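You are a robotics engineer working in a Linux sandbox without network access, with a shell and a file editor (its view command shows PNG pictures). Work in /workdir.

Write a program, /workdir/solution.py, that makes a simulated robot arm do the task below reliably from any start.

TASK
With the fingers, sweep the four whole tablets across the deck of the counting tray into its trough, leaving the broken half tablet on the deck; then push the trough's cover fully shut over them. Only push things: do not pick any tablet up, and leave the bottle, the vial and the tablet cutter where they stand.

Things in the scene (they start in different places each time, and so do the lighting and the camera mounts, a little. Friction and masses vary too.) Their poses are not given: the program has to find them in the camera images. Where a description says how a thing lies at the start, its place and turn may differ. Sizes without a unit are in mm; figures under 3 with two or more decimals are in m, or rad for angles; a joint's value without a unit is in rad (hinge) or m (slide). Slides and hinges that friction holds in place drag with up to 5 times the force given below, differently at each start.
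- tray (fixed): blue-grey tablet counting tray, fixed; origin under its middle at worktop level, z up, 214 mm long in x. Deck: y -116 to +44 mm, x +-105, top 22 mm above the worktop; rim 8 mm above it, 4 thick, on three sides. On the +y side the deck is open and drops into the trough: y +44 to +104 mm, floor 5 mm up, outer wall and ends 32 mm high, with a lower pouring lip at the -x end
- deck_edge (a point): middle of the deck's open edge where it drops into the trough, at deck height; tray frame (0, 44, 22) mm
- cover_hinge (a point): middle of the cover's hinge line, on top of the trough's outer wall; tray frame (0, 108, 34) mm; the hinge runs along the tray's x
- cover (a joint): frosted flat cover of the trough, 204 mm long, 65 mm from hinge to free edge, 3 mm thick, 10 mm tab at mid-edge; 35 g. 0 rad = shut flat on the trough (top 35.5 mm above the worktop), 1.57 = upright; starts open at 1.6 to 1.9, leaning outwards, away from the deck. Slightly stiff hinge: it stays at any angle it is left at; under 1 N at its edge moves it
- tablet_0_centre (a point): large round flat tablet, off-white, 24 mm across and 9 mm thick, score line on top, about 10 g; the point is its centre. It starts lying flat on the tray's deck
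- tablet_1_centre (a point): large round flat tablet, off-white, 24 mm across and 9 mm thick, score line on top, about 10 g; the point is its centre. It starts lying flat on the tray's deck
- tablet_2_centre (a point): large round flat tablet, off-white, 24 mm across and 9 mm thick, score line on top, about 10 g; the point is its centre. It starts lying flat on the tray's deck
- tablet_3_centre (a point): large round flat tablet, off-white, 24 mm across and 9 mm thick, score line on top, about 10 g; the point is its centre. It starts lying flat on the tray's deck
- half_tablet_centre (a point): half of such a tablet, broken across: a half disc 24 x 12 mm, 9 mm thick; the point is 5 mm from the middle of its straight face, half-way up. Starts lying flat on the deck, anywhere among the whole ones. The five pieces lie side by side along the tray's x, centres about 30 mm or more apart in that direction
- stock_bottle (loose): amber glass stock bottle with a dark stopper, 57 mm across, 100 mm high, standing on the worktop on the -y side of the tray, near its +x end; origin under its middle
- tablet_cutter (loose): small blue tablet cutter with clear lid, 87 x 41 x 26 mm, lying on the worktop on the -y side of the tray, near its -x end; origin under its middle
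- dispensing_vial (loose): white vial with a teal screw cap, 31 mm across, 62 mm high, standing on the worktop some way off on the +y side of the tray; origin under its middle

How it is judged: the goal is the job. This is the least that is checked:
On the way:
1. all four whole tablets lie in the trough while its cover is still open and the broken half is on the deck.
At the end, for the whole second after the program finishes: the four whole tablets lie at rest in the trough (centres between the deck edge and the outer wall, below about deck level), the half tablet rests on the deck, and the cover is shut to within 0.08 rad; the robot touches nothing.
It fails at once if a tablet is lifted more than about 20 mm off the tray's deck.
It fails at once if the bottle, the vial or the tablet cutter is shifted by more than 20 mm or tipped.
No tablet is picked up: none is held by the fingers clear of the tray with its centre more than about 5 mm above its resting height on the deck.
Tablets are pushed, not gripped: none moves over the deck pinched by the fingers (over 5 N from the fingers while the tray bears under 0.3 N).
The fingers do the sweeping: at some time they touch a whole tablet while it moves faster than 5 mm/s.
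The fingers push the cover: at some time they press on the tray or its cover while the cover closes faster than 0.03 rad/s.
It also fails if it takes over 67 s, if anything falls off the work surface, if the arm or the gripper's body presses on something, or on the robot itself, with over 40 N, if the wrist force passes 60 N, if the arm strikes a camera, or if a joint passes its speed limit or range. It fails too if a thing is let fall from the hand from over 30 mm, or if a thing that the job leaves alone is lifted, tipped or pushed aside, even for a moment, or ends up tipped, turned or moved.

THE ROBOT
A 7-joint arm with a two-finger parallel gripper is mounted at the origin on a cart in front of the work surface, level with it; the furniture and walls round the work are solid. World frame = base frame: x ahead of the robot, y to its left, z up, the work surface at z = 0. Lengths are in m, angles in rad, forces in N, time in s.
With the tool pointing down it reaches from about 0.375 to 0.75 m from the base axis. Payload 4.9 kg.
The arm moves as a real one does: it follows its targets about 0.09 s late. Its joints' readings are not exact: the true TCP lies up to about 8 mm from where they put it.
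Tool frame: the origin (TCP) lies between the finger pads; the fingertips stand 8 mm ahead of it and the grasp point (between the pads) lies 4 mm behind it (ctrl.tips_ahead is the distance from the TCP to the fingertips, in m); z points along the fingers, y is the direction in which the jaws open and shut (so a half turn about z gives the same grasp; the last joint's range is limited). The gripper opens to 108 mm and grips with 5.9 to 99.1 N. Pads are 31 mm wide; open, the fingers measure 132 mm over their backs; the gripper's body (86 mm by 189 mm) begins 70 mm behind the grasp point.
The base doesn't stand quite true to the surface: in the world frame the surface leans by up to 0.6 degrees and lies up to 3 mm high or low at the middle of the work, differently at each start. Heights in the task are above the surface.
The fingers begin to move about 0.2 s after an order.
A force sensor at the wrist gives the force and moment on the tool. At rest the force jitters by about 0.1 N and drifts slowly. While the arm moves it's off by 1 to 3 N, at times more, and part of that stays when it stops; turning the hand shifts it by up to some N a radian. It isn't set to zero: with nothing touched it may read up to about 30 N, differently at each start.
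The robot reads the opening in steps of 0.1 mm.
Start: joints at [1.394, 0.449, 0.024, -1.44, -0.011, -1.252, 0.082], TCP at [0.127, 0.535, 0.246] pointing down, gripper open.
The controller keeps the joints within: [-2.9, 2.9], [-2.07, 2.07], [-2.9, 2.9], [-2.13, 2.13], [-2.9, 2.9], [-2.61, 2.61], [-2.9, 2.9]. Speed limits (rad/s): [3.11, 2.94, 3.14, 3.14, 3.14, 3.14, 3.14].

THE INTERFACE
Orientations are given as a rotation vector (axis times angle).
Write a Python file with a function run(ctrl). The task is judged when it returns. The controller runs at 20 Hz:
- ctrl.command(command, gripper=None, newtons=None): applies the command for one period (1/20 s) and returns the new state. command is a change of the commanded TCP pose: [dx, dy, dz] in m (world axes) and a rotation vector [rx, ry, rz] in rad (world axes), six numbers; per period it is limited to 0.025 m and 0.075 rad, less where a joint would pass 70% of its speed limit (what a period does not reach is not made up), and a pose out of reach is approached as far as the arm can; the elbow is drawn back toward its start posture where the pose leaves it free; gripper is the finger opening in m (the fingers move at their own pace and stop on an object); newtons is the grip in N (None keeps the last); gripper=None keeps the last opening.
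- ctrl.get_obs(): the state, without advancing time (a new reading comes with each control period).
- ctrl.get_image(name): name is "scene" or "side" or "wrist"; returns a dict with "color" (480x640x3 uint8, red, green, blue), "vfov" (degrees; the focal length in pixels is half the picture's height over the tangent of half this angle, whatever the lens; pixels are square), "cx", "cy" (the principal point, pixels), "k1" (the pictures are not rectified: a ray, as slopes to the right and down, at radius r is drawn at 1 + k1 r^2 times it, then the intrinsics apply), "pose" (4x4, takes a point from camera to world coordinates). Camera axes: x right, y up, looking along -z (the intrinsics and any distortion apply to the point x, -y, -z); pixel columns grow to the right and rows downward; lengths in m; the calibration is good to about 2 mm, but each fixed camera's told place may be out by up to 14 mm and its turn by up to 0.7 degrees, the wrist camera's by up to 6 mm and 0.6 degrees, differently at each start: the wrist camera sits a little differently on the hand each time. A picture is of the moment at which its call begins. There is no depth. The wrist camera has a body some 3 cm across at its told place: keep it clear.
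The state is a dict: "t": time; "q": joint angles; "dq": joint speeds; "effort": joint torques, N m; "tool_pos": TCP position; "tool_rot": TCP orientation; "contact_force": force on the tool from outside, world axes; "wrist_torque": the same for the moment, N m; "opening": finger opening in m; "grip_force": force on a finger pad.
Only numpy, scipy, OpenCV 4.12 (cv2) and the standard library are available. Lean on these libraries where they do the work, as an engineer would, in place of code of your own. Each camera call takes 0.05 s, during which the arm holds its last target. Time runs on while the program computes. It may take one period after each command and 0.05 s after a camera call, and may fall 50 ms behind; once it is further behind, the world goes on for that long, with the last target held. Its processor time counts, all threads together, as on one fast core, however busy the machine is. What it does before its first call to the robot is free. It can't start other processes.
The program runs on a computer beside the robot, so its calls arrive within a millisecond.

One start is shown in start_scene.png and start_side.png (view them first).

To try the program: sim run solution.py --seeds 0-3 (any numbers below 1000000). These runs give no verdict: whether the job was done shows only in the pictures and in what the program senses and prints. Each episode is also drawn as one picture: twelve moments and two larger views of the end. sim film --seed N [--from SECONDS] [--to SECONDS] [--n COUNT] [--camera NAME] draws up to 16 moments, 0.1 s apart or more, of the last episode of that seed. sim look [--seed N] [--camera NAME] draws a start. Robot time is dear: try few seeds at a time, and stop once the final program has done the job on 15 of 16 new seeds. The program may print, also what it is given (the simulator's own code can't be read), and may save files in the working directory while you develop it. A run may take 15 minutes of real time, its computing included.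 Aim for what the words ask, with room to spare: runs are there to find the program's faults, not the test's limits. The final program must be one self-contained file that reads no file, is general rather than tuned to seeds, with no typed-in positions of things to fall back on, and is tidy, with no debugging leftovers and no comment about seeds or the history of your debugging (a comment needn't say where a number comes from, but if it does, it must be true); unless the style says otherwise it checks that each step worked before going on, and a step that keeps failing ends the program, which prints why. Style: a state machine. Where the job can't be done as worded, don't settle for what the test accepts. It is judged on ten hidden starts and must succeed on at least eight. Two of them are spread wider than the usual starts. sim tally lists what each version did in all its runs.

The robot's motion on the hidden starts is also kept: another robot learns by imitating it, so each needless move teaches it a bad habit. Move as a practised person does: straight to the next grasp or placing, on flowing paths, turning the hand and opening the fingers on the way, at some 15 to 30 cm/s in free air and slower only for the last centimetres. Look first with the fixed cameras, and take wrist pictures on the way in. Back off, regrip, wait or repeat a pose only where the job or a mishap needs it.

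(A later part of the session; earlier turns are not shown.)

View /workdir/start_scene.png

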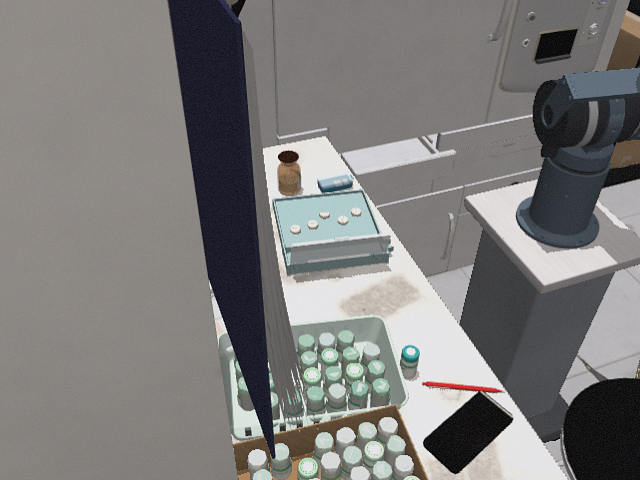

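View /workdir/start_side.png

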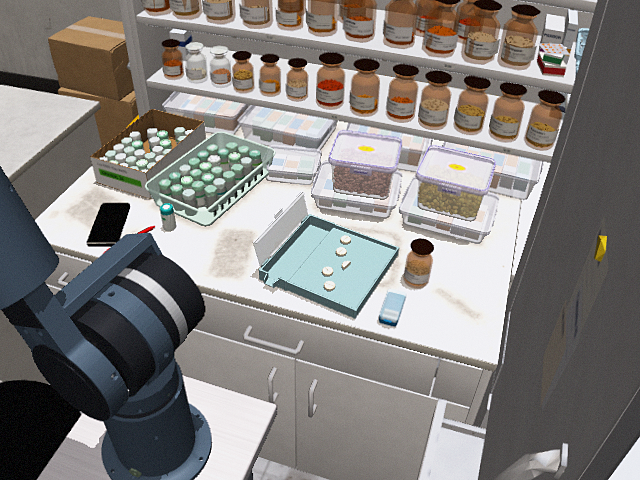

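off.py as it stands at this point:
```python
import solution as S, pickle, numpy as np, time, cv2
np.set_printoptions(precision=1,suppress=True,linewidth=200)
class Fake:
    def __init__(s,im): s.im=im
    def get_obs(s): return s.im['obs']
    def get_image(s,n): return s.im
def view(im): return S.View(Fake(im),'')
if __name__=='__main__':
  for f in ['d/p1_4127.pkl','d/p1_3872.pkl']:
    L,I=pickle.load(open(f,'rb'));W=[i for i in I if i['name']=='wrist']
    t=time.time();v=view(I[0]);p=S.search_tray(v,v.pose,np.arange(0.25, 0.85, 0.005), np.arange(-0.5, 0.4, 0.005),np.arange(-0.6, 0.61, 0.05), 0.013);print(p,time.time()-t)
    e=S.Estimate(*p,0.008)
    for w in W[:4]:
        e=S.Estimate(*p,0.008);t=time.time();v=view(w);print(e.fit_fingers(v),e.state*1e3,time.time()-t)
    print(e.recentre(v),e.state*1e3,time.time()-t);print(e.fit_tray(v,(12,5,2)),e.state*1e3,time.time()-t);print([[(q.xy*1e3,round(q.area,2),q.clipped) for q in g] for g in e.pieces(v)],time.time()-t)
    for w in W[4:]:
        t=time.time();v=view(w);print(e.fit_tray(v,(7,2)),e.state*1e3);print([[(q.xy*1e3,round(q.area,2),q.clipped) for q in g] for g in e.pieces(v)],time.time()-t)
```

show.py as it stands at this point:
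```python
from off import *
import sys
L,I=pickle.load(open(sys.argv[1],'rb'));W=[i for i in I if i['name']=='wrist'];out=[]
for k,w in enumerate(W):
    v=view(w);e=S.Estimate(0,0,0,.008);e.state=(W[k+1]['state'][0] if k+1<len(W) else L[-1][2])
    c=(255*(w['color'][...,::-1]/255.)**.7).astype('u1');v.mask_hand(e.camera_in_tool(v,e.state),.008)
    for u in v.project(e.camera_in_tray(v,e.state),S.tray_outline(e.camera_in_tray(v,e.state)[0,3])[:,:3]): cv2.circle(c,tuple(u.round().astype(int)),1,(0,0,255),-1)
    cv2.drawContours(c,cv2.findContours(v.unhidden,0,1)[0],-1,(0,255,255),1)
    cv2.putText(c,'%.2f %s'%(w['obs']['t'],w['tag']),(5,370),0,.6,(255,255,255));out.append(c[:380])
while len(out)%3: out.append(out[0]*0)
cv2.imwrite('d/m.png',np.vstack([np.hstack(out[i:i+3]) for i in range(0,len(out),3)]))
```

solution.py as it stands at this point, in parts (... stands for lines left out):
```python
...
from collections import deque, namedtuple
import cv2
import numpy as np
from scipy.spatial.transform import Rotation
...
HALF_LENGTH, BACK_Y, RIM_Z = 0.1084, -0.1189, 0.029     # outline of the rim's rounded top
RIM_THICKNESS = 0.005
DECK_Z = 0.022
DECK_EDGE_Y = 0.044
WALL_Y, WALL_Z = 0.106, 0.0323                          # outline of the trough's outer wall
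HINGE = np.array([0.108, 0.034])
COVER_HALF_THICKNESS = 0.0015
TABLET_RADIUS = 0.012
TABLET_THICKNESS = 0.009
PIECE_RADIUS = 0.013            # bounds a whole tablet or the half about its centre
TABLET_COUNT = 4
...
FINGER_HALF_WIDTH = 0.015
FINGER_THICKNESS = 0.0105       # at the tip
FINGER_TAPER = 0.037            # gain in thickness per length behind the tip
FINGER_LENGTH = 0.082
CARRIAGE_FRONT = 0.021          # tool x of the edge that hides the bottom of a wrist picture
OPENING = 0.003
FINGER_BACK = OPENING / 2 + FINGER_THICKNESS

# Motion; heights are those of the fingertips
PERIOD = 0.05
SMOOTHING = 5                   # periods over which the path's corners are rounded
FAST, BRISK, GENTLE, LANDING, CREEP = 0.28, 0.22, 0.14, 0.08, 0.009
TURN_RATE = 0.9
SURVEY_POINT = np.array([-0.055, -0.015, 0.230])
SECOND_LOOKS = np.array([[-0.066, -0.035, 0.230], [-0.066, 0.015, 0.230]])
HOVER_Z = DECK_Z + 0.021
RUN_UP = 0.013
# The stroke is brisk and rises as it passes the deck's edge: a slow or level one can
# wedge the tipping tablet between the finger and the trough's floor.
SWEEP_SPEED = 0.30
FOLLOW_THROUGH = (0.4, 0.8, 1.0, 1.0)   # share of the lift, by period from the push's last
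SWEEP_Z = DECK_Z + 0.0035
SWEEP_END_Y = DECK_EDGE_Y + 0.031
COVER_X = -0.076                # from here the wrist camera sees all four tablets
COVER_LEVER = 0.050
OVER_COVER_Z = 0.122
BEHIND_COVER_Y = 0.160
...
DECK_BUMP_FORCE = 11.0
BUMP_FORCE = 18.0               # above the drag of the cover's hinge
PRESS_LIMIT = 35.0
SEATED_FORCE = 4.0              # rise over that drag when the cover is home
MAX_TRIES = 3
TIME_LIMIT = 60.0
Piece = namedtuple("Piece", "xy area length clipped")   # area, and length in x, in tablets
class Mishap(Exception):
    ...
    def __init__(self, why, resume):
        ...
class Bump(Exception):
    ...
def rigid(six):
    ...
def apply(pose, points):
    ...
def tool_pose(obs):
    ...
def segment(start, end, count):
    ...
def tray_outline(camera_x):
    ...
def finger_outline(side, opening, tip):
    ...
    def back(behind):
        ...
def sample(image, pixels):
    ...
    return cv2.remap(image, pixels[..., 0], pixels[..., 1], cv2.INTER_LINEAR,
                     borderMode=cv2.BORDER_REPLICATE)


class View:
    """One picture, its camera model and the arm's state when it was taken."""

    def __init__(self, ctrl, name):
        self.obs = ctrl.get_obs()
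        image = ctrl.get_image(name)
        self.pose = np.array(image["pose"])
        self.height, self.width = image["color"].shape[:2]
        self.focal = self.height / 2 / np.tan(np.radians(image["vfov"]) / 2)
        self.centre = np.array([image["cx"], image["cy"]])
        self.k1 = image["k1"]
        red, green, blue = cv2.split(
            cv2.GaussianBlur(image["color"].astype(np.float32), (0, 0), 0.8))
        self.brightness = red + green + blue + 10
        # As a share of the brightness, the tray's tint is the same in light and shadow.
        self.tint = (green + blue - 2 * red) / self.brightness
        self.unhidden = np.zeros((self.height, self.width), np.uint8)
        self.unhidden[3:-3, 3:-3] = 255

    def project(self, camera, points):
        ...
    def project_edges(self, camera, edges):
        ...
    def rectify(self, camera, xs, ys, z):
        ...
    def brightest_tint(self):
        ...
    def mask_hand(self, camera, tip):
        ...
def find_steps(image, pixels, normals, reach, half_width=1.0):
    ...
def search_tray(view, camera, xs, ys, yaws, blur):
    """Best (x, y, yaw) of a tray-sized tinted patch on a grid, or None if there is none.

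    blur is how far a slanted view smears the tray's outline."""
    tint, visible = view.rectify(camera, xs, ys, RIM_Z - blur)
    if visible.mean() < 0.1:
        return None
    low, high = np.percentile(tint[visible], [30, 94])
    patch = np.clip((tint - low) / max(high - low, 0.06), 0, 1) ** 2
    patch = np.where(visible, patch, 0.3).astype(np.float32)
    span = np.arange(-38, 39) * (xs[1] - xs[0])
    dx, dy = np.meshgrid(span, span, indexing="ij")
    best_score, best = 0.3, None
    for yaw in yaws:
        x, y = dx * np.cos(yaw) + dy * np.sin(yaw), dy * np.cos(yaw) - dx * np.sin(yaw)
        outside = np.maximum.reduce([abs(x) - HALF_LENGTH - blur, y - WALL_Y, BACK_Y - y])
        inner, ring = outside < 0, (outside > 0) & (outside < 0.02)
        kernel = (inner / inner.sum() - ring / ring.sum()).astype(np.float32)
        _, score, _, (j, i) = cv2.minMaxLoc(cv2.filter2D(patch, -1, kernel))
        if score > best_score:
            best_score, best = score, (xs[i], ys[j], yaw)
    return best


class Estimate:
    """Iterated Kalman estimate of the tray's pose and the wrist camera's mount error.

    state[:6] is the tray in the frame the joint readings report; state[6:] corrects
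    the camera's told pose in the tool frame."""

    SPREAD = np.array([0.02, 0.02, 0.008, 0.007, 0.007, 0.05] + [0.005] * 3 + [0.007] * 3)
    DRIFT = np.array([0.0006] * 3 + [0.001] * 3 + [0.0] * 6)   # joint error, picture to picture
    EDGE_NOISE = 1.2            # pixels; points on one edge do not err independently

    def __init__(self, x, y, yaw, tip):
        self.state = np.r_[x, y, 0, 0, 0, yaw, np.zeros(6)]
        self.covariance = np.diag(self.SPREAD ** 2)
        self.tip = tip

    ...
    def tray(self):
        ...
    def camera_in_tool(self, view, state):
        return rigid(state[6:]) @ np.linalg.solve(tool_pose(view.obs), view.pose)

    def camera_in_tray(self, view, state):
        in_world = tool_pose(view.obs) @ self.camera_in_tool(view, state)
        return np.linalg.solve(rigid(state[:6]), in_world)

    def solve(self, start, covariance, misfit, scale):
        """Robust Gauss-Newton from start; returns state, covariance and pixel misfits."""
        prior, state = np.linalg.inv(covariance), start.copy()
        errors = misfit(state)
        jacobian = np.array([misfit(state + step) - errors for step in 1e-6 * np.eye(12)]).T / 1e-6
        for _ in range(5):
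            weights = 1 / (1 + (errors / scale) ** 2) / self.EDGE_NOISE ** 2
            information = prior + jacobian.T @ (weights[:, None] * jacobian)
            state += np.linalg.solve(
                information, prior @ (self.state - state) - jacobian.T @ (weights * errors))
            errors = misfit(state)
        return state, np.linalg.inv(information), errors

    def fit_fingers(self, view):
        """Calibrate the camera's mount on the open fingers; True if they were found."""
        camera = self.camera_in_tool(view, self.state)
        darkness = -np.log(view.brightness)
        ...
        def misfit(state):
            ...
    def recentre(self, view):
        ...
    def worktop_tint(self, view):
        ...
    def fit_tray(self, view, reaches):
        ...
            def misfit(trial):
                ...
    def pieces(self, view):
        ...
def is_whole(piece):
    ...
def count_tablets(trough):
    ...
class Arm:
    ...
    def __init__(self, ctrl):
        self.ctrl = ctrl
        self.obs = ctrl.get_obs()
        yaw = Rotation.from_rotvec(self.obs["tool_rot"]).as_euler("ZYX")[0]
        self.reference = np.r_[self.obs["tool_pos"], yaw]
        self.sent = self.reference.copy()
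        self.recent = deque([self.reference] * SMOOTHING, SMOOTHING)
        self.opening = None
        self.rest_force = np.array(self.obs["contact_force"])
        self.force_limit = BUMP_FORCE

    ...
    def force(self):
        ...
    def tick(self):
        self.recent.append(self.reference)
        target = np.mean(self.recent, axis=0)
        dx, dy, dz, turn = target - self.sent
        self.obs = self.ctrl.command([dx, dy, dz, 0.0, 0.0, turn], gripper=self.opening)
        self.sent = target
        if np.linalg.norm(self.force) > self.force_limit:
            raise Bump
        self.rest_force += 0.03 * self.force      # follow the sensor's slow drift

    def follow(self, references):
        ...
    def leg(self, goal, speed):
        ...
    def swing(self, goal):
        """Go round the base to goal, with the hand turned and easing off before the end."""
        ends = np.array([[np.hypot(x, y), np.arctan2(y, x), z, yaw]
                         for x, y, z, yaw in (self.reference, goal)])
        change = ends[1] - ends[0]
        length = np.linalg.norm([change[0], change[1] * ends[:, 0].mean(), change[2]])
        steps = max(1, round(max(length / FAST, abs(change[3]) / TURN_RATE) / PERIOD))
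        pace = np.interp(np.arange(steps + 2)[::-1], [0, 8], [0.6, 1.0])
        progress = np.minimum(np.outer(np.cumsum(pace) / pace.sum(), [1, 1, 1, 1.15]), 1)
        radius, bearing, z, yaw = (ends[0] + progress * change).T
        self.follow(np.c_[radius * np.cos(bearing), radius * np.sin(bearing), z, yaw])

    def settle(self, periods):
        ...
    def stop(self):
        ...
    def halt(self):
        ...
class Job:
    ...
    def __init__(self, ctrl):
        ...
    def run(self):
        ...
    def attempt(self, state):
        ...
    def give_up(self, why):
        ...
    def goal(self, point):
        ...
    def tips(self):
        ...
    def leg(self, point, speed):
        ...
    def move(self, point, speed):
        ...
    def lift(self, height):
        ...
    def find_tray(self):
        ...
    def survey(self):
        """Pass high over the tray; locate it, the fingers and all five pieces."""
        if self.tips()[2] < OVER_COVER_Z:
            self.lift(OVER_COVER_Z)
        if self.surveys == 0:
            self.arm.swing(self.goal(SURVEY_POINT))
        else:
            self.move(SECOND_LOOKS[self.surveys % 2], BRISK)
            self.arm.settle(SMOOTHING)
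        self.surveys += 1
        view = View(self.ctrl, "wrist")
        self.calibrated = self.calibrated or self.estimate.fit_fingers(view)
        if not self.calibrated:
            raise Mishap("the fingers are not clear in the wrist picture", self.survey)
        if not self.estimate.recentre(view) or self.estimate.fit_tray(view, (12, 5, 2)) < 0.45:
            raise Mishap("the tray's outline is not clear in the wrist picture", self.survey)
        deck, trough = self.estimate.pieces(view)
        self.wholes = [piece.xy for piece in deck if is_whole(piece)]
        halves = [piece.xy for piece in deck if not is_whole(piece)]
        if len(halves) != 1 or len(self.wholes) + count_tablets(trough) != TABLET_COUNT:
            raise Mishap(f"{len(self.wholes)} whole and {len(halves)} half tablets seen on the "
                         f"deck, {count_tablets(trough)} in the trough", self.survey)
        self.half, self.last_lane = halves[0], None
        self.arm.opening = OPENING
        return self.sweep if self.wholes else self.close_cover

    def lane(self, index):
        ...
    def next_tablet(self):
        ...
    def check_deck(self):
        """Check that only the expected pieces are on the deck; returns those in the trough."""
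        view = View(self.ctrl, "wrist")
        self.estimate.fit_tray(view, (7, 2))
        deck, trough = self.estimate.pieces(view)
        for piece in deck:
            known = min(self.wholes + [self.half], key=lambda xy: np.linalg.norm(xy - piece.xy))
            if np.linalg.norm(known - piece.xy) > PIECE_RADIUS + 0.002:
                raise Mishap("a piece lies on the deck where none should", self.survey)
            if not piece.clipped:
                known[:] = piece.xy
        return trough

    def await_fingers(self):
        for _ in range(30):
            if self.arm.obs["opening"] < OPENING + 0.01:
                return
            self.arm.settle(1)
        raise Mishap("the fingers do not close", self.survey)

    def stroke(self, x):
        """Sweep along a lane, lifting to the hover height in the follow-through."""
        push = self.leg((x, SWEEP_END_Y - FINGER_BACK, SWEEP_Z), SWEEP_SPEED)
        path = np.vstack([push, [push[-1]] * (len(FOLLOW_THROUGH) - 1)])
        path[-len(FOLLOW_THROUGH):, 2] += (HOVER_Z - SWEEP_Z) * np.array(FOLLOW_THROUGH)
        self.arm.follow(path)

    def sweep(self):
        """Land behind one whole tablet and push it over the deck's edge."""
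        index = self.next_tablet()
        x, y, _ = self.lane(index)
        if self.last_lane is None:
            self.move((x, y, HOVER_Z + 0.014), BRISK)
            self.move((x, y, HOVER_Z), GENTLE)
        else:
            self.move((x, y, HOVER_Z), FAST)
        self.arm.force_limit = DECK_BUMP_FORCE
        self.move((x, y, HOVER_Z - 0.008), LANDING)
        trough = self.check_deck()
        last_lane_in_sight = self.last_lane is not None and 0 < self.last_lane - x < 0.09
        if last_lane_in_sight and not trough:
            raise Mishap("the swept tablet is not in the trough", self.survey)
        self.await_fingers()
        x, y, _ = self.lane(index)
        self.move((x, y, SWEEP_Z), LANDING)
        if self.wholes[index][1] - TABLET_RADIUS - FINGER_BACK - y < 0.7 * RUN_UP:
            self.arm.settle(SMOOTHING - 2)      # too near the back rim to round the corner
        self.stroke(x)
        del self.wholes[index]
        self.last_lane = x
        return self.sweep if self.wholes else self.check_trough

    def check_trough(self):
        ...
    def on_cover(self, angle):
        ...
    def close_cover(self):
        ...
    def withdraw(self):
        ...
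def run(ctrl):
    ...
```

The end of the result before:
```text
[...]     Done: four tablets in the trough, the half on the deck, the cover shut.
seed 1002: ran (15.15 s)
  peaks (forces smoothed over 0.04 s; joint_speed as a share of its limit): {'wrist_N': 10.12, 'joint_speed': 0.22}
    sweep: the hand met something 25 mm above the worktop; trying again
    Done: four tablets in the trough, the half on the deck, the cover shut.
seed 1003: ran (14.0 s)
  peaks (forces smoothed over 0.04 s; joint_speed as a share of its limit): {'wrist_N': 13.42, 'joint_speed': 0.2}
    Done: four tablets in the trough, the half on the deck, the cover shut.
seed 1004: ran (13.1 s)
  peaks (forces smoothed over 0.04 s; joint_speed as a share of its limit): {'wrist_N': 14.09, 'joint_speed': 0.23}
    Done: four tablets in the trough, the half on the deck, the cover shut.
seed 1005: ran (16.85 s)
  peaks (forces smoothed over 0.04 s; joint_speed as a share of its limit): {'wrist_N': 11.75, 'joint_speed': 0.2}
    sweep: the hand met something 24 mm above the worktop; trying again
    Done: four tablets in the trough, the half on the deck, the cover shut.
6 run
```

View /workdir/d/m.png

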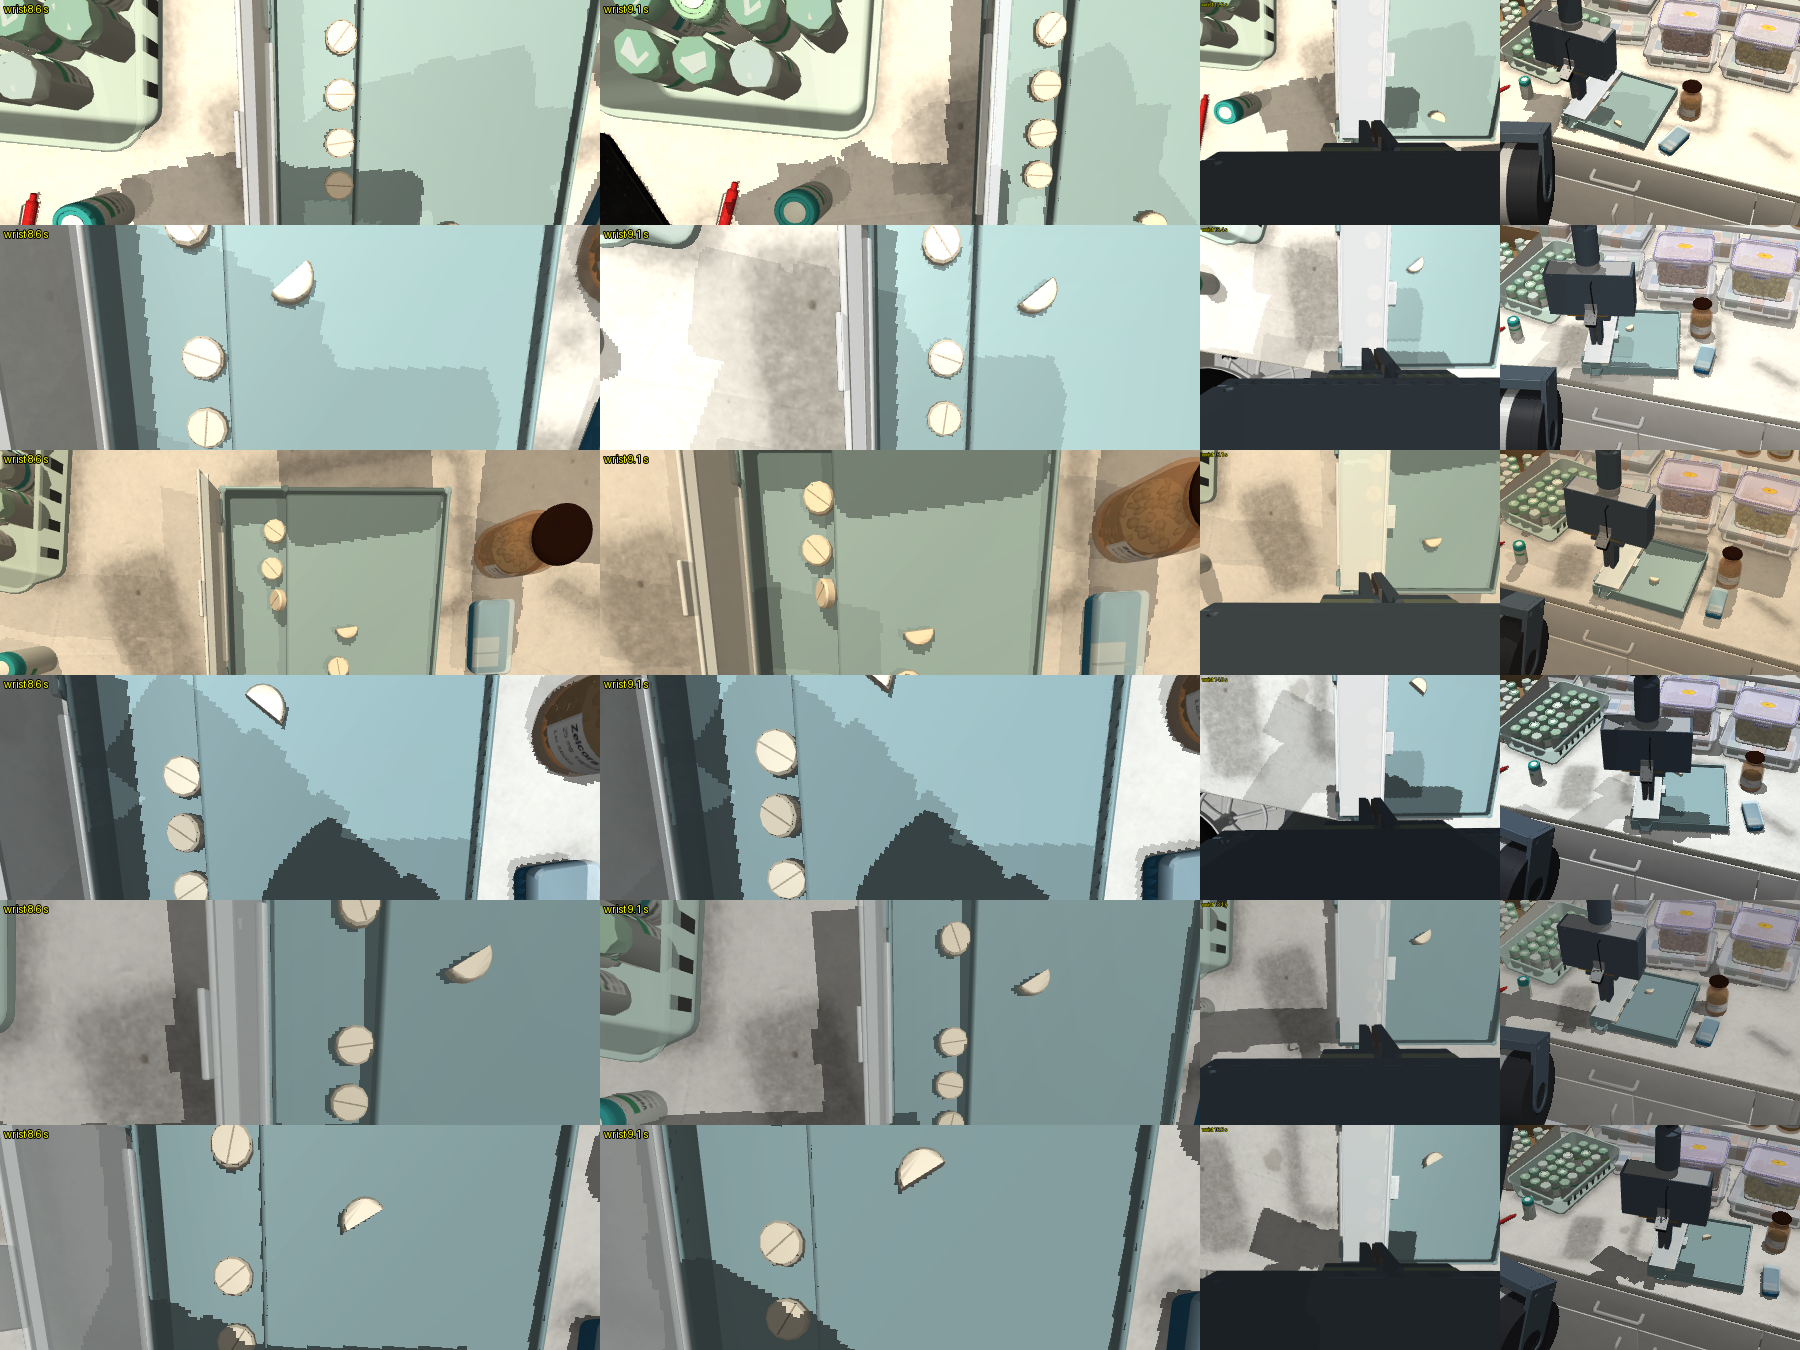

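```bash
cd /workdir; . ./mk.sh; mk; (sim run dev.py --seeds 1002; sim run dev.py --seeds 1005) | tee d/log1.txt | python3 ana.py; cat > bump.py <<'E'
from off import *
import sys
L,I=pickle.load(open(sys.argv[1],'rb'));F=np.array([l[0]['contact_force'] for l in L]);sw=np.array([l[3]=='sweep' for l in L]);F-=np.median(F[sw],0);i=np.argmax(np.linalg.norm(F,axis=1)*sw)
for j in range(i-9,i+4):
    o,s,st,tag=L[j];T=np.linalg.inv(S.rigid(st[:6]));print('%.2f'%o['t'],S.apply(T,o['tool_pos']-[0,0,.008])*1e3,S.apply(T,s[:3]-[0,0,.008])*1e3,F[j],o['wrist_torque']*100-L[i-9][0]['wrist_torque']*100)
for w in I[1:]: print(w['tag'],w['state'][0]*1e3)
E
for f in $(grep -o '/workdir/d/r_[0-9]*.pkl' d/log1.txt); do python3 bump.py $f; done
```

```text
seed 1002: ran (15.15 s)
  peaks (forces smoothed over 0.04 s; joint_speed as a share of its limit): {'wrist_N': 10.12, 'joint_speed': 0.22}
    sweep: the hand met something 25 mm above the worktop; trying again
    Done: four tablets in the trough, the half on the deck, the cover shut.
1 run
seed 1005: ran (16.85 s)
  peaks (forces smoothed over 0.04 s; joint_speed as a share of its limit): {'wrist_N': 11.75, 'joint_speed': 0.2}
    sweep: the hand met something 24 mm above the worktop; trying again
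    Done: four tablets in the trough, the half on the deck, the cover shut.
1 run
1002 T 13.8 tray [ 513.7 -124.7    1.4  -35.2] side err [ 6.3  4.7 35.2] mount [0.1 0.4 4.7] fit [0.76, 0.38, 0.35, 0.43, 0.87, 0.4, 0.49] z [ 0.4  0.3  0.4 -1.5  2.1  0.4  1.4]
   minz 24.6 edge z 24.7-28.5 F sweep 11.8 stalls 0 seat z 35.0 Fz [0.5 0.5 0.4 0.5 1.  1.9 3.6 6.8] pk 11.8
   first [(-73, -11, 0.88), (-34, -20, 0.49), (-1, 13, 0.88), (33, 3, 0.87), (71, 0, 0.91)] 
   last [(-34, -23, 0.52)] [(-68, 58, 0.71), (-1, 54, 0.83), (31, 61, 0.87), (66, 58, 0.78)] half moved [1.3, 1.3, 2.2]
1005 T 15.6 tray [ 528.3 -224.8   -2.5   88.9] side err [ 6.7 19.8 11.1] mount [-4.9 -0.3  3. ] fit [0.83, 0.3, 0.45, 0.27, 0.33, 0.86, 0.4, 0.48] z [-2.1 -2.7 -2.9 -4.1 -4.2 -1.5 -3.4 -2.5]
   minz 23.2 edge z 25.1-28.7 F sweep 11.9 stalls 0 seat z 36.1 Fz [1.2 1.3 1.3 1.3 1.4 1.5 1.6 9.7] pk 14.3
   first [(-73, -10, 0.84), (-39, 2, 0.91), (2, -32, 0.9), (36, -9, 0.48), (73, -30, 0.89)] 
   last [(37, -10, 0.5)] [(-68, 64, 0.66), (-37, 64, 0.87), (2, 64, 0.89), (65, 63, 0.38)] half moved [1.1, 0.8, 0.9, 0.4, 0.2, 1.3]
6.55 [10.9 -3.  43. ] [  6.1 -16.2  40.6] [-0.1 -1.2  0. ] [0. 0. 0.]
6.65 [  5.  -16.7  43.6] [  4.3 -19.2  40.2] [-1.1 -1.2 -0.1] [-4.3  5.4 -0.1]
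6.70 [  4.4 -19.6  42.6] [  3.3 -21.9  37.1] [-0.4 -0.2  0.5] [ 7.2 -2.8 -0.6]
6.75 [  4.2 -21.4  40.6] [  3.3 -22.4  33.2] [ 0.6 -0.1  0.6] [ 7.1 -4.5  1.1]
6.80 [  4.  -22.4  37.5] [  3.2 -19.9  30.1] [ 0.3 -0.7  0.4] [ 1.9 -5.5 -0.5]
6.85 [  3.6 -21.6  33.6] [  3.2 -14.5  27.8] [-0.1 -1.1  0.1] [-1.4 -4.5  0.5]
6.90 [  3.  -18.5  30. ] [ 3.2 -6.1 26.3] [ 0.1 -1.6 -0.1] [-5.1 -4.8  0. ]
6.95 [  2.5 -12.5  27.3] [ 3.2  5.3 25.5] [-0.6 -2.1 -0.9] [-9.4 -2.6 -0.4]
7.00 [ 2.3 -3.1 25.5] [ 3.2 19.7 25.5] [-0.5 -2.4  0.4] [-10.3  -5.2   0.6]
7.05 [ 2.4  9.  24.7] [ 3.2 34.2 26.9] [-0.3 -9.4  7.3] [-171.8   -0.1    0.1]
7.10 [ 2.5 22.3 24.9] [ 2.4  9.1 26.7] [0.2 7.1 0.5] [75.5 -6.1 -1.6]
7.15 [ 3.  25.8 25.8] [ 2.4  9.1 30.7] [ 0.3  4.8 -0.5] [ 60.  -10.    0.2]
7.20 [ 2.7 20.  27.7] [ 2.4  9.1 36.9] [ 0.1  0.4 -0.6] [14.2 -9.6  0.7]
survey [ 520. -120.    0.    0.    0.    0.    0.    0.    0.    0.    0.    0.]
sweep [ 511.5 -129.5    0.4    1.6    3.2  -33.4   -0.1    0.5    5.2   -2.6    3.9   -2.4]
sweep [ 514.9 -124.9    0.3    6.3    3.   -35.7    0.2    0.5    4.5   11.4   14.1    0. ]
sweep [ 513.6 -125.9    0.4    4.8    0.3  -34.2    0.1    0.5    4.6   10.5   12.6   -0.7]
survey [ 513.4 -127.9   -1.5    7.1    0.7  -33.6    0.1    0.4    4.7    8.2   12.3   -1.9]
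sweep [ 513.9 -123.2    2.1    6.4    0.9  -35.3    0.1    0.5    4.7    8.4   12.3   -1.9]
check_trough [ 514.  -124.8    0.4   -2.5    3.1  -35.3    0.1    0.4    4.7    6.5   12.5   -2.7]
8.65 [-60.3 -10.1  43.9] [-67.1 -30.5  42.2] [-0.9 -1.   0.3] [0. 0. 0.]
8.70 [-64.9 -23.3  43.4] [-69.8 -38.7  40.6] [-1.4 -1.   0.1] [-7.7  0.6 -0.3]
8.80 [-71.5 -40.5  41.5] [-71.7 -44.3  38.2] [-0.5 -2.2  0.1] [-11.5   3.1  -0.4]
8.85 [-72.9 -43.6  40. ] [-72.6 -47.   34.7] [-0.8 -0.7  0.9] [ 0.4  3.5 -0.6]
8.90 [-73.2 -45.7  37.7] [-72.6 -43.9  31.1] [-0.2 -1.1  0.7] [-6.9 -0.5  0.5]
8.95 [-72.7 -46.   34.5] [-72.6 -37.6  28.4] [ 0.9 -1.6  0. ] [-10.6  -9.8   0.1]
9.00 [-72.7 -42.7  30.9] [-72.6 -28.1  26.5] [ 0.5 -2.2 -0.6] [-17.5  -6.6  -0.7]
9.05 [-73.1 -35.   27.5] [-72.6 -15.6  25.5] [ 0.9 -1.2 -0.2] [-12.7  -3.9  -0.3]
9.10 [-73.5 -23.9  25. ] [-72.6   0.1  25.5] [ 0.9 -1.8 -1.4] [-12.6  -3.6  -0.5]
9.15 [-73.5 -11.   24.1] [-72.6  15.9  25.5] [ 1.8 -7.7  8.9] [-186.5  -14.1   -0.1]
9.20 [-73.1   2.9  24.5] [-73.5 -11.   26.1] [ 0.1  7.3 -0.7] [73.5  0.6 -3.2]
9.25 [-72.5   7.   26. ] [-73.5 -10.9  30.1] [-1.2  4.9 -0.3] [56.5 11.  -0. ]
9.30 [-71.    0.9  28.4] [-73.5 -10.9  36.3] [ 1.8  0.1 -0.4] [  5.4 -16.8  -0.9]
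survey [ 535. -205.    0.    0.    0.  100.    0.    0.    0.    0.    0.    0.]
sweep [ 528.7 -226.9   -2.1    1.9   -0.6   88.9   -4.9   -0.4    3.1   -2.4   -2.4   -2.9]
sweep [ 528.6 -224.7   -2.7    2.     2.4   84.4   -4.8   -0.3    2.9    5.    -2.    -1.1]
sweep [ 528.1 -225.5   -2.9    0.7    1.3   85.9   -4.9   -0.3    2.9    4.3   -3.1   -1.7]
sweep [ 528.2 -226.6   -4.1    2.7    2.3   87.9   -4.9   -0.3    3.     2.7   -2.7   -2.4]
survey [ 528.1 -226.5   -4.2    3.1    1.    89.    -4.9   -0.3    3.     2.7   -3.    -2.4]
sweep [ 529.  -223.7   -1.5    4.3    0.7   87.7   -4.9   -0.3    3.     2.4   -3.2   -2.5]
check_trough [ 529.1 -224.5   -3.4    1.2   -0.1   89.    -4.9   -0.4    3.     1.4   -3.3   -2.9]
```

```bash
cd /workdir; f=$(grep -o '/workdir/d/r_[0-9]*.pkl' d/log1.txt|head -1); python3 show.py $f; cat > lat.py <<'E'
from off import *
import sys
from scipy.optimize import least_squares
K=np.repeat([0,1,2,3],[24,16,24,28])
def vel(L,t):
    T=np.array([l[0]['t'] for l in L]);P=np.array([l[0]['tool_pos'] for l in L]);f=lambda t:np.array([np.interp(t,T,P[:,k]) for k in range(3)])
    Y=np.array([l[1][3] for l in L])
    return (f(t)-f(t-.05))/.05
for f in sys.argv[1:]:
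    L,I=pickle.load(open(f,'rb'));W=[i for i in I if i['name']=='wrist'];V=[view(w) for w in W];e=S.Estimate(0,0,0,.008)
    if W[-1]['tag']!='check_trough': continue
    U=[vel(L,w['obs']['t']) for w in W];st=L[-1][2];M=[]
    for k,(v,w) in enumerate(zip(V,W)):
        e.state=(W[k+1]['state'][0] if k+1<len(W) else st).copy();v.mask_hand(e.camera_in_tool(v,e.state),.008);C=e.camera_in_tray(v,e.state);o=S.tray_outline(C[0,3]);px,n=v.project_edges(C,o)
        fd,_=S.find_steps(v.tint,px,n,7,2);fd,_=S.find_steps((v.tint-e.worktop_tint(v))*v.brightness,fd,n,2);en=np.stack([fd-3*n,fd+3*n]);ok=(S.sample(v.unhidden,en)>250).all(0)&(np.subtract(*S.sample(v.tint,en))>.025);M.append((o[:,:3],fd,n,ok))
    def res(x,per=False):
        R=[]
        for v,u,(o,fd,n,ok) in zip(V,U,M):
            s=x[:12].copy();out=np.zeros(len(o));C=e.camera_in_tray(v,s);ut=S.rigid(s[:6])[:3,:3].T@u
            tau=x[12]+x[13]*(fd[:,1]-240)/480
            R.append(((v.project(C,o+tau[:,None]*ut)-fd)*n).sum(1)[ok])
        return R if per else np.concatenate(R)
    print(f)
    for s12,s13 in((1e-6,1e-6),(.1,1e-6),(.1,.1)):
        x0=np.r_[st[:3],0,0,st[5:9],0,0,0,0,0];sig=np.r_[.02,.02,.02,.007,.007,.05,1e-4,1e-4,1e-4,.007,.007,.007,s12,s13]
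        x=least_squares(lambda x:np.r_[res(x),(x-x0)/sig],x0,loss='soft_l1',x_scale=sig).x
        print('   ',x*1e3,'mad %.2f'%np.mean(np.minimum(abs(res(x)),3)))
E
python3 lat.py d/r_*.pkl
```

View /workdir/d/m.png

```text
d/r_376816.pkl
    [ 513.4 -125.3    0.   -17.1   14.5  -45.8    0.1    0.4    4.7    8.2   10.     5.4    0.    -0. ] mad 1.10
    [ 514.  -125.4    1.    10.7   22.6  -41.     0.1    0.4    4.7    2.8   10.2    1.7   11.5    0. ] mad 0.74
    [ 514.  -125.4    0.9   10.8   22.5  -41.2    0.1    0.4    4.7    2.8   10.1    1.8   11.8    2.6] mad 0.75
d/r_385908.pkl
    [ 528.1 -225.6   -4.   -18.9    1.2   84.9   -4.9   -0.3    3.     0.7   -5.4    0.2    0.    -0. ] mad 0.99
    [ 528.5 -224.9   -3.5   -2.5    3.9   85.7   -4.9   -0.3    3.     2.4   -4.5   -0.2    5.3    0. ] mad 0.72
    [ 528.4 -224.9   -3.5   -2.3    2.7   85.8   -4.9   -0.3    3.     2.3   -5.    -0.6    6.1    4.4] mad 0.71
d/r_387238.pkl
    [ 517.8 -141.1    0.7   -3.5    7.7 -204.9    1.8    4.6    0.7   -0.3    3.7    1.8   -0.     0. ] mad 0.16
    [ 517.7 -141.2    0.7   -5.2    7.7 -204.7    1.8    4.6    0.7   -0.5    3.5    1.5   -0.6   -0. ] mad 0.15
    [ 517.7 -141.2    0.7   -5.2    7.7 -204.7    1.8    4.6    0.7   -0.5    3.5    1.5   -0.6   -0. ] mad 0.15
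d/r_388357.pkl
    [560.3 -16.6   0.3  11.8  -0.6 236.5  -4.8  -1.   -2.2   4.1   2.1  -4.8  -0.   -0. ] mad 0.21
    [560.3 -16.6   0.3  11.5  -0.6 236.6  -4.8  -1.   -2.2   4.1   2.1  -4.9  -0.1  -0. ] mad 0.21
    [560.3 -16.6   0.3  11.6  -0.4 236.6  -4.8  -1.   -2.2   4.1   2.2  -4.5  -0.3  -1.3] mad 0.21
d/r_389441.pkl
    [ 529.8 -165.8   -1.2    1.1    3.9 -166.5    4.    -0.4   -0.5    7.8   -0.2   -5.9    0.    -0. ] mad 0.45
    [ 530.2 -165.4   -0.8   12.1    2.1 -168.1    4.    -0.4   -0.5    8.2    1.5   -3.4    3.6   -0. ] mad 0.25
    [ 530.3 -165.4   -0.8   12.1    2.3 -168.1    4.    -0.4   -0.5    8.2    1.7   -3.1    3.5   -0.9] mad 0.25
d/r_406738.pkl
    [ 513.5 -202.1    1.6   -4.5    7.6  -44.5    1.8    4.5    0.1   -4.1   -0.8    4.5    0.     0. ] mad 0.23
    [ 513.5 -202.1    1.6   -4.3    7.5  -44.6    1.8    4.5    0.1   -4.1   -0.8    4.6    0.1    0. ] mad 0.23
    [ 513.5 -202.1    1.6   -4.2    7.5  -44.6    1.8    4.5    0.1   -4.1   -0.8    4.5    0.2    0.5] mad 0.23
d/r_412731.pkl
    [ 535.   -39.7    3.1    4.2    1.  -200.2    2.8   -1.     1.8   -6.4    2.3    2.4   -0.     0. ] mad 0.20
    [ 535.   -39.7    3.     2.8    0.9 -200.1    2.8   -1.     1.8   -6.4    2.1    2.2   -0.6    0. ] mad 0.20
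    [ 535.   -39.7    3.     2.8    0.7 -200.1    2.8   -1.     1.8   -6.3    2.1    2.1   -0.6    0.3] mad 0.20
d/r_422696.pkl
    [523.9 -12.8  -1.9   5.7 -10.    8.3  -0.7   0.4   2.6  -2.    3.8   0.1   0.   -0. ] mad 0.22
    [523.9 -12.8  -1.8   6.  -10.    8.2  -0.7   0.4   2.6  -2.    3.8   0.1   0.1  -0. ] mad 0.22
    [523.9 -12.8  -1.8   5.9  -9.6   8.3  -0.7   0.4   2.6  -2.    3.9   0.3  -0.   -0.9] mad 0.22
```

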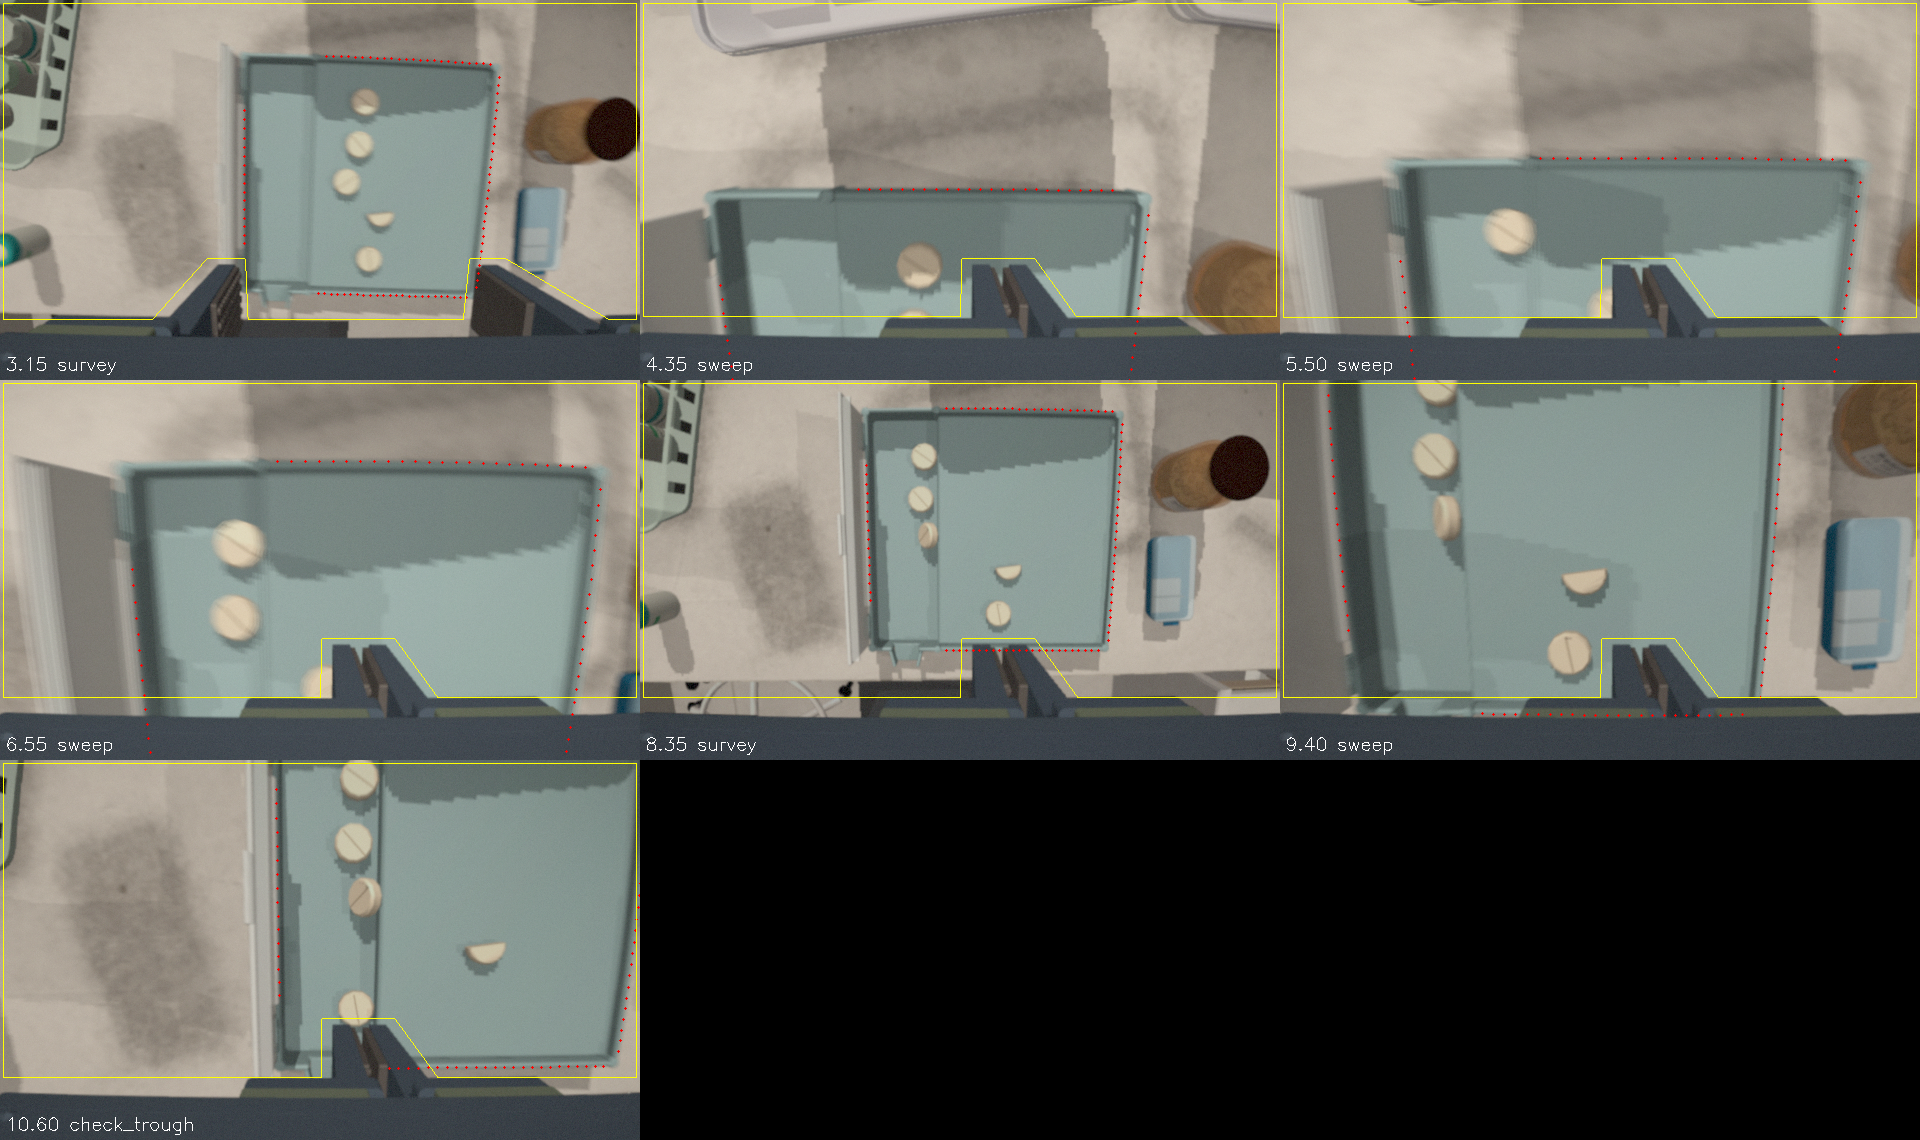

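```bash
cd /workdir; cp solution.py d/solution_v1.py; python3 - <<'E'
s=open('solution.py').read()
def rep(a,b):
    global s
    assert s.count(a)==1,a
    s=s.replace(a,b)
rep('''    def __init__(self, ctrl, name):
        self.obs = ctrl.get_obs()
''','''    def __init__(self, ctrl, name, velocity=(0.0, 0.0, 0.0)):
        self.obs = ctrl.get_obs()
        self.velocity = np.array(velocity)      # of the camera, world axes
''')
rep('''    the camera's told pose in the tool frame."""

    SPREAD = np.array([0.02, 0.02, 0.008, 0.007, 0.007, 0.05] + [0.005] * 3 + [0.007] * 3)
    DRIFT = np.array([0.0006] * 3 + [0.001] * 3 + [0.0] * 6)   # joint error, picture to picture
    EDGE_NOISE = 1.2            # pixels; points on one edge do not err independently
''','''    the camera's told pose in the tool frame; state[12] is how long before that pose
    the middle of the exposure lies."""

    SPREAD = np.array([0.02, 0.02, 0.008, 0.007, 0.007, 0.05] + [0.005] * 3 + [0.007] * 3 + [0.006])
    DRIFT = np.array([0.0004] * 3 + [0.001] * 3 + [0.0] * 7)   # joint error, picture to picture
    EDGE_NOISE = 1.2            # pixels; points on one edge do not err independently
    BLUR_TIME = 0.03            # s; an edge is trusted no better than it moves in this time
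''')
rep("state[6:] corrects","state[6:12] corrects")
rep("np.zeros(6)]","np.zeros(6), 0.005]")
rep("rigid(state[6:]) @","rigid(state[6:12]) @")
rep("""        return np.linalg.solve(rigid(state[:6]), in_world)
""","""        in_world[:3, 3] -= state[12] * view.velocity
        return np.linalg.solve(rigid(state[:6]), in_world)
""")
rep('''    def solve(self, start, covariance, misfit, scale):
        """Robust Gauss-Newton from start; returns state, covariance and pixel misfits."""
        prior, state = np.linalg.inv(covariance), start.copy()
        errors = misfit(state)
        jacobian = np.array([misfit(state + step) - errors for step in 1e-6 * np.eye(12)]).T / 1e-6
        for _ in range(5):
            weights = 1 / (1 + (errors / scale) ** 2) / self.EDGE_NOISE ** 2
''','''    def solve(self, start, covariance, misfit, scale):
        """Robust Gauss-Newton from start; returns state, covariance and misfits.

        The misfits are in pixels, scaled down for edges that the motion blurs."""
        prior, state = np.linalg.inv(covariance), start.copy()
        errors = misfit(state)
        jacobian = np.array([misfit(state + step) - errors for step in 1e-6 * np.eye(13)]).T / 1e-6
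        sharpness = 1 / np.hypot(1, self.BLUR_TIME * jacobian[:, 12] / self.EDGE_NOISE)
        jacobian, errors = sharpness[:, None] * jacobian, sharpness * errors
        for _ in range(5):
            weights = 1 / (1 + (errors / scale) ** 2) / self.EDGE_NOISE ** 2
''')
rep("""            errors = misfit(state)
        return state""","""            errors = sharpness * misfit(state)
        return state""")
rep("""        self.opening = None
""","""        self.velocity = np.zeros(3)
        self.opening = None
""")
rep("""        self.obs = self.ctrl.command([dx, dy, dz, 0.0, 0.0, turn], gripper=self.opening)
        self.sent = target
""","""        obs = self.ctrl.command([dx, dy, dz, 0.0, 0.0, turn], gripper=self.opening)
        self.velocity = (obs["tool_pos"] - self.obs["tool_pos"]) / (obs["t"] - self.obs["t"])
        self.obs, self.sent = obs, target
""")
s=s.replace('View(self.ctrl, "wrist")','View(self.ctrl, "wrist", self.arm.velocity)')
rep("0.14, 0.08, 0.009","0.14, 0.06, 0.009")
rep("[0, 8], [0.6, 1.0]","[0, 8], [0.5, 1.0]")
rep("np.arange(steps + 2)[::-1]","np.arange(steps + 3)[::-1]")
rep("[-0.055, -0.015, 0.230]","[-0.055, -0.012, 0.230]")
a=s.index("    def stroke(self, x):");b=s.index("        del self.wholes[index]")
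s=s[:a]+'''    def stroke(self, x, y):
        """Sweep along a lane from y, lifting to the hover height in the follow-through."""
        self.arm.reference = self.goal((x, y, SWEEP_Z))
        push = self.leg((x, SWEEP_END_Y - FINGER_BACK, SWEEP_Z), SWEEP_SPEED)
        path = np.vstack([push, [push[-1]] * (len(FOLLOW_THROUGH) - 1)])
        path[-len(FOLLOW_THROUGH):, 2] += (HOVER_Z - SWEEP_Z) * np.array(FOLLOW_THROUGH)
        self.arm.follow(path)

    def sweep(self):
        """Land behind one whole tablet and push it over the deck's edge."""
        index = self.next_tablet()
        x, y, _ = self.lane(index)
        if self.last_lane is None:
            self.move((x, y, HOVER_Z + 0.014), BRISK)
            self.move((x, y, HOVER_Z), GENTLE)
            self.check_deck()
            self.await_fingers()
            x, y, _ = self.lane(index)
        else:
            self.move((x, y, HOVER_Z), FAST)
        self.arm.force_limit = DECK_BUMP_FORCE
        self.move((x, y, SWEEP_Z), LANDING)
        trough = self.check_deck()              # the hand is slowest here: little blur
        last_lane_in_sight = self.last_lane is not None and 0 < self.last_lane - x < 0.09
        if last_lane_in_sight and not trough:
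            raise Mishap("the swept tablet is not in the trough", self.survey)
        x, y, _ = self.lane(index)
        if self.wholes[index][1] - TABLET_RADIUS - FINGER_BACK - y < 0.7 * RUN_UP:
            self.arm.settle(SMOOTHING - 2)      # too near the back rim to round the corner
        self.stroke(x, y)
'''+s[b:]
open('solution.py','w').write(s)
E
cat > seq.py <<'E'
from off import *
import sys
def vel(L,t):
    T=np.array([l[0]['t'] for l in L]);i=np.searchsorted(T,t+1e-6)-1
    return (L[i][0]['tool_pos']-L[i-1][0]['tool_pos'])/(T[i]-T[i-1])
def seq(L,I):
    W=[i for i in I if i['name']=='wrist'];s=W[0]['state'][0];e=S.Estimate(s[0],s[1],s[5],.008);out=[];cal=False
    for w in W:
        v=S.View(Fake(w),'',vel(L,w['obs']['t']))
        if w['tag']=='survey':
            cal=cal or e.fit_fingers(v);e.recentre(v);q=e.fit_tray(v,(12,5,2))
        else: q=e.fit_tray(v,(7,2))
        out.append((q,e.state.copy(),*e.pieces(v),v.velocity,S.apply(np.linalg.inv(e.tray),w['obs']['tool_pos']-[0,0,.008])))
    return out
if __name__=='__main__':
  for f in sys.argv[1:]:
    L,I=pickle.load(open(f,'rb'));o=seq(L,I);print(f)
    for q,s,d,t,v,p in o[:7]: print('   %.2f'%q,s[:6]*1e3,s[9:]*1e3,'v',(v*1e3).round(),'local z %.1f'%((s[2]-s[4]*p[0]+s[3]*p[1])*1e3),len(d),len(t))
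E
python3 seq.py d/r_376816.pkl d/r_385908.pkl d/r_389441.pkl d/r_387238.pkl d/r_388357.pkl
```

```text
d/r_376816.pkl
   0.93 [ 511.3 -127.7    1.    -0.6    0.3  -35.1] [-1.   1.9 -1.8  5. ] v [ -58. -199.   -2.] local z 1.0 5 0
   0.38 [ 513.3 -125.6    1.1   -0.1    0.9  -34.2] [ 0.1  7.4 -2.  12.3] v [  62.  -19. -166.] local z 1.1 1 0
   0.41 [ 514.  -125.6    1.1    0.     1.2  -33.9] [ 1.3  9.7 -1.7  9.9] v [-101. -269.   -5.] local z 1.0 0 1
   0.52 [ 513.8 -125.7    0.9   -0.     1.3  -33.9] [ 1.   9.4 -1.8 10.3] v [-100. -241.   -6.] local z 0.9 1 2
   0.87 [ 513.6 -125.     1.2   -0.3    2.1  -35.2] [ 1.1  9.5 -1.8 10.3] v [-46.   8.  62.] local z 1.4 2 3
   0.42 [ 513.6 -125.1    1.1   -0.8    2.5  -35. ] [ 0.7  9.5 -1.9 10.5] v [ -12.  -41. -179.] local z 1.4 2 3
   0.49 [ 513.6 -125.4    1.1   -0.     2.6  -35. ] [ 0.5  9.6 -1.9 10.7] v [  4.  12. 208.] local z 1.3 1 4
d/r_385908.pkl
   0.91 [ 529.2 -225.7   -2.1    0.4    0.1   88.7] [-1.4 -1.8 -2.6  5. ] v [ -81. -200.   -1.] local z -2.1 5 0
   0.36 [ 528.4 -224.8   -2.4    0.3    0.4   86.2] [ 1.2 -4.2 -1.8  5.1] v [  64.  -32. -166.] local z -2.4 1 0
   0.51 [ 528.4 -224.9   -2.5    0.2    0.4   86.2] [ 1.4 -4.  -1.7  4.8] v [-108. -235.   -3.] local z -2.5 2 1
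   0.36 [ 528.4 -224.9   -2.7    0.3    0.5   86.4] [ 1.4 -3.8 -1.7  4.5] v [ -75. -281.   -9.] local z -2.7 1 2
   0.39 [ 528.4 -225.    -2.9    0.3    0.3   86.7] [ 1.5 -3.7 -1.7  4.4] v [ -68. -271.   -9.] local z -2.9 2 2
   0.86 [ 528.8 -224.2   -2.     1.4    0.5   87.6] [ 1.  -3.7 -1.8  4.4] v [ 5. 22. 70.] local z -1.9 2 3
   0.40 [ 528.7 -224.7   -2.3    0.5    0.3   88.1] [-0.2 -4.2 -2.1  5.4] v [  -8.  -10. -179.] local z -2.3 2 2
d/r_389441.pkl
   0.91 [ 529.4 -166.9   -0.7   -0.     0.1 -171. ] [-0.1 -0.7 -1.   5. ] v [ -55. -208.   -1.] local z -0.7 5 0
   0.48 [ 530.2 -165.6   -0.7    0.6    0.5 -170.5] [ 1.1  1.4 -0.8  8.2] v [  34.  -40. -170.] local z -0.7 3 0
   0.53 [ 530.4 -165.5   -0.8    1.     0.7 -170.8] [ 2.3  2.  -0.5  6.4] v [-144. -251.   -7.] local z -0.8 2 1
   0.62 [ 530.4 -165.4   -0.9    1.3    1.1 -171. ] [ 2.7  2.2 -0.3  5.9] v [-140. -253.   -7.] local z -0.9 2 2
   0.41 [ 530.4 -165.3   -0.9    1.4    1.  -171.2] [ 2.9  2.3 -0.2  5.7] v [-145. -240.   -7.] local z -0.9 2 3
   0.54 [ 530.  -166.1   -1.     3.3    2.3 -170.5] [ 3.   2.3 -0.7  4.5] v [ -2.  12. 206.] local z -0.6 1 4
d/r_387238.pkl
   0.98 [ 517.4 -140.3    1.2   -1.4    0.3 -207.5] [-2.1  1.3  3.2  5. ] v [ -65. -196.   -2.] local z 1.2 5 0
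   0.36 [ 517.5 -140.8    1.2   -1.6    0.6 -207.2] [-2.8  1.8  3.   4.3] v [  59.  -46. -161.] local z 1.2 1 0
   0.41 [ 518.1 -140.9    1.2   -1.6    0.7 -206.9] [-1.6  3.8  3.2  2. ] v [-124. -243.   -4.] local z 1.2 1 1
   0.52 [ 518.1 -140.9    1.1   -1.6    0.9 -206.8] [-1.4  3.8  3.3  1.9] v [-134. -216.   -5.] local z 1.1 1 2
   0.40 [ 518.  -140.9    1.    -1.5    1.2 -206.9] [-1.4  3.8  3.3  1.8] v [-157. -235.   -4.] local z 1.1 1 3
   0.54 [ 517.9 -141.3    1.    -1.     2.5 -206.3] [-1.1  3.8  3.1  1.1] v [-80.  32. 182.] local z 1.1 1 4
d/r_388357.pkl
   0.92 [559.7 -16.8   0.5   0.6   0.3 234.8] [-1.3 -1.8 -4.2  5. ] v [  -5. -215.   -1.] local z 0.5 5 0
   0.54 [559.7 -17.    0.6   0.6  -0.1 235.2] [-1.6 -1.8 -4.3  4.2] v [  96.  -15. -191.] local z 0.6 3 0
   0.46 [560.  -16.9   0.6   0.7  -0.1 235.8] [-1.3 -0.8 -4.3  3.9] v [  62.   -3. -142.] local z 0.6 2 0
   0.52 [560.2 -16.6   0.6   0.9   0.1 235.5] [-0.3  0.1 -4.1  2.4] v [ -19. -266.   -5.] local z 0.5 2 1
   0.36 [560.2 -16.5   0.4   1.1   0.2 235.3] [ 0.1  0.4 -4.   1.9] v [ -44. -261.  -10.] local z 0.4 2 2
   0.39 [560.2 -16.4   0.4   1.2   0.1 235. ] [ 0.4  0.6 -3.8  1.7] v [ -44. -266.   -9.] local z 0.4 1 3
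   0.35 [560.3 -17.1   0.1   3.5   0.5 236.5] [-0.3  0.9 -4.4  0.8] v [ -1.  10. 206.] local z 0.4 1 4
```

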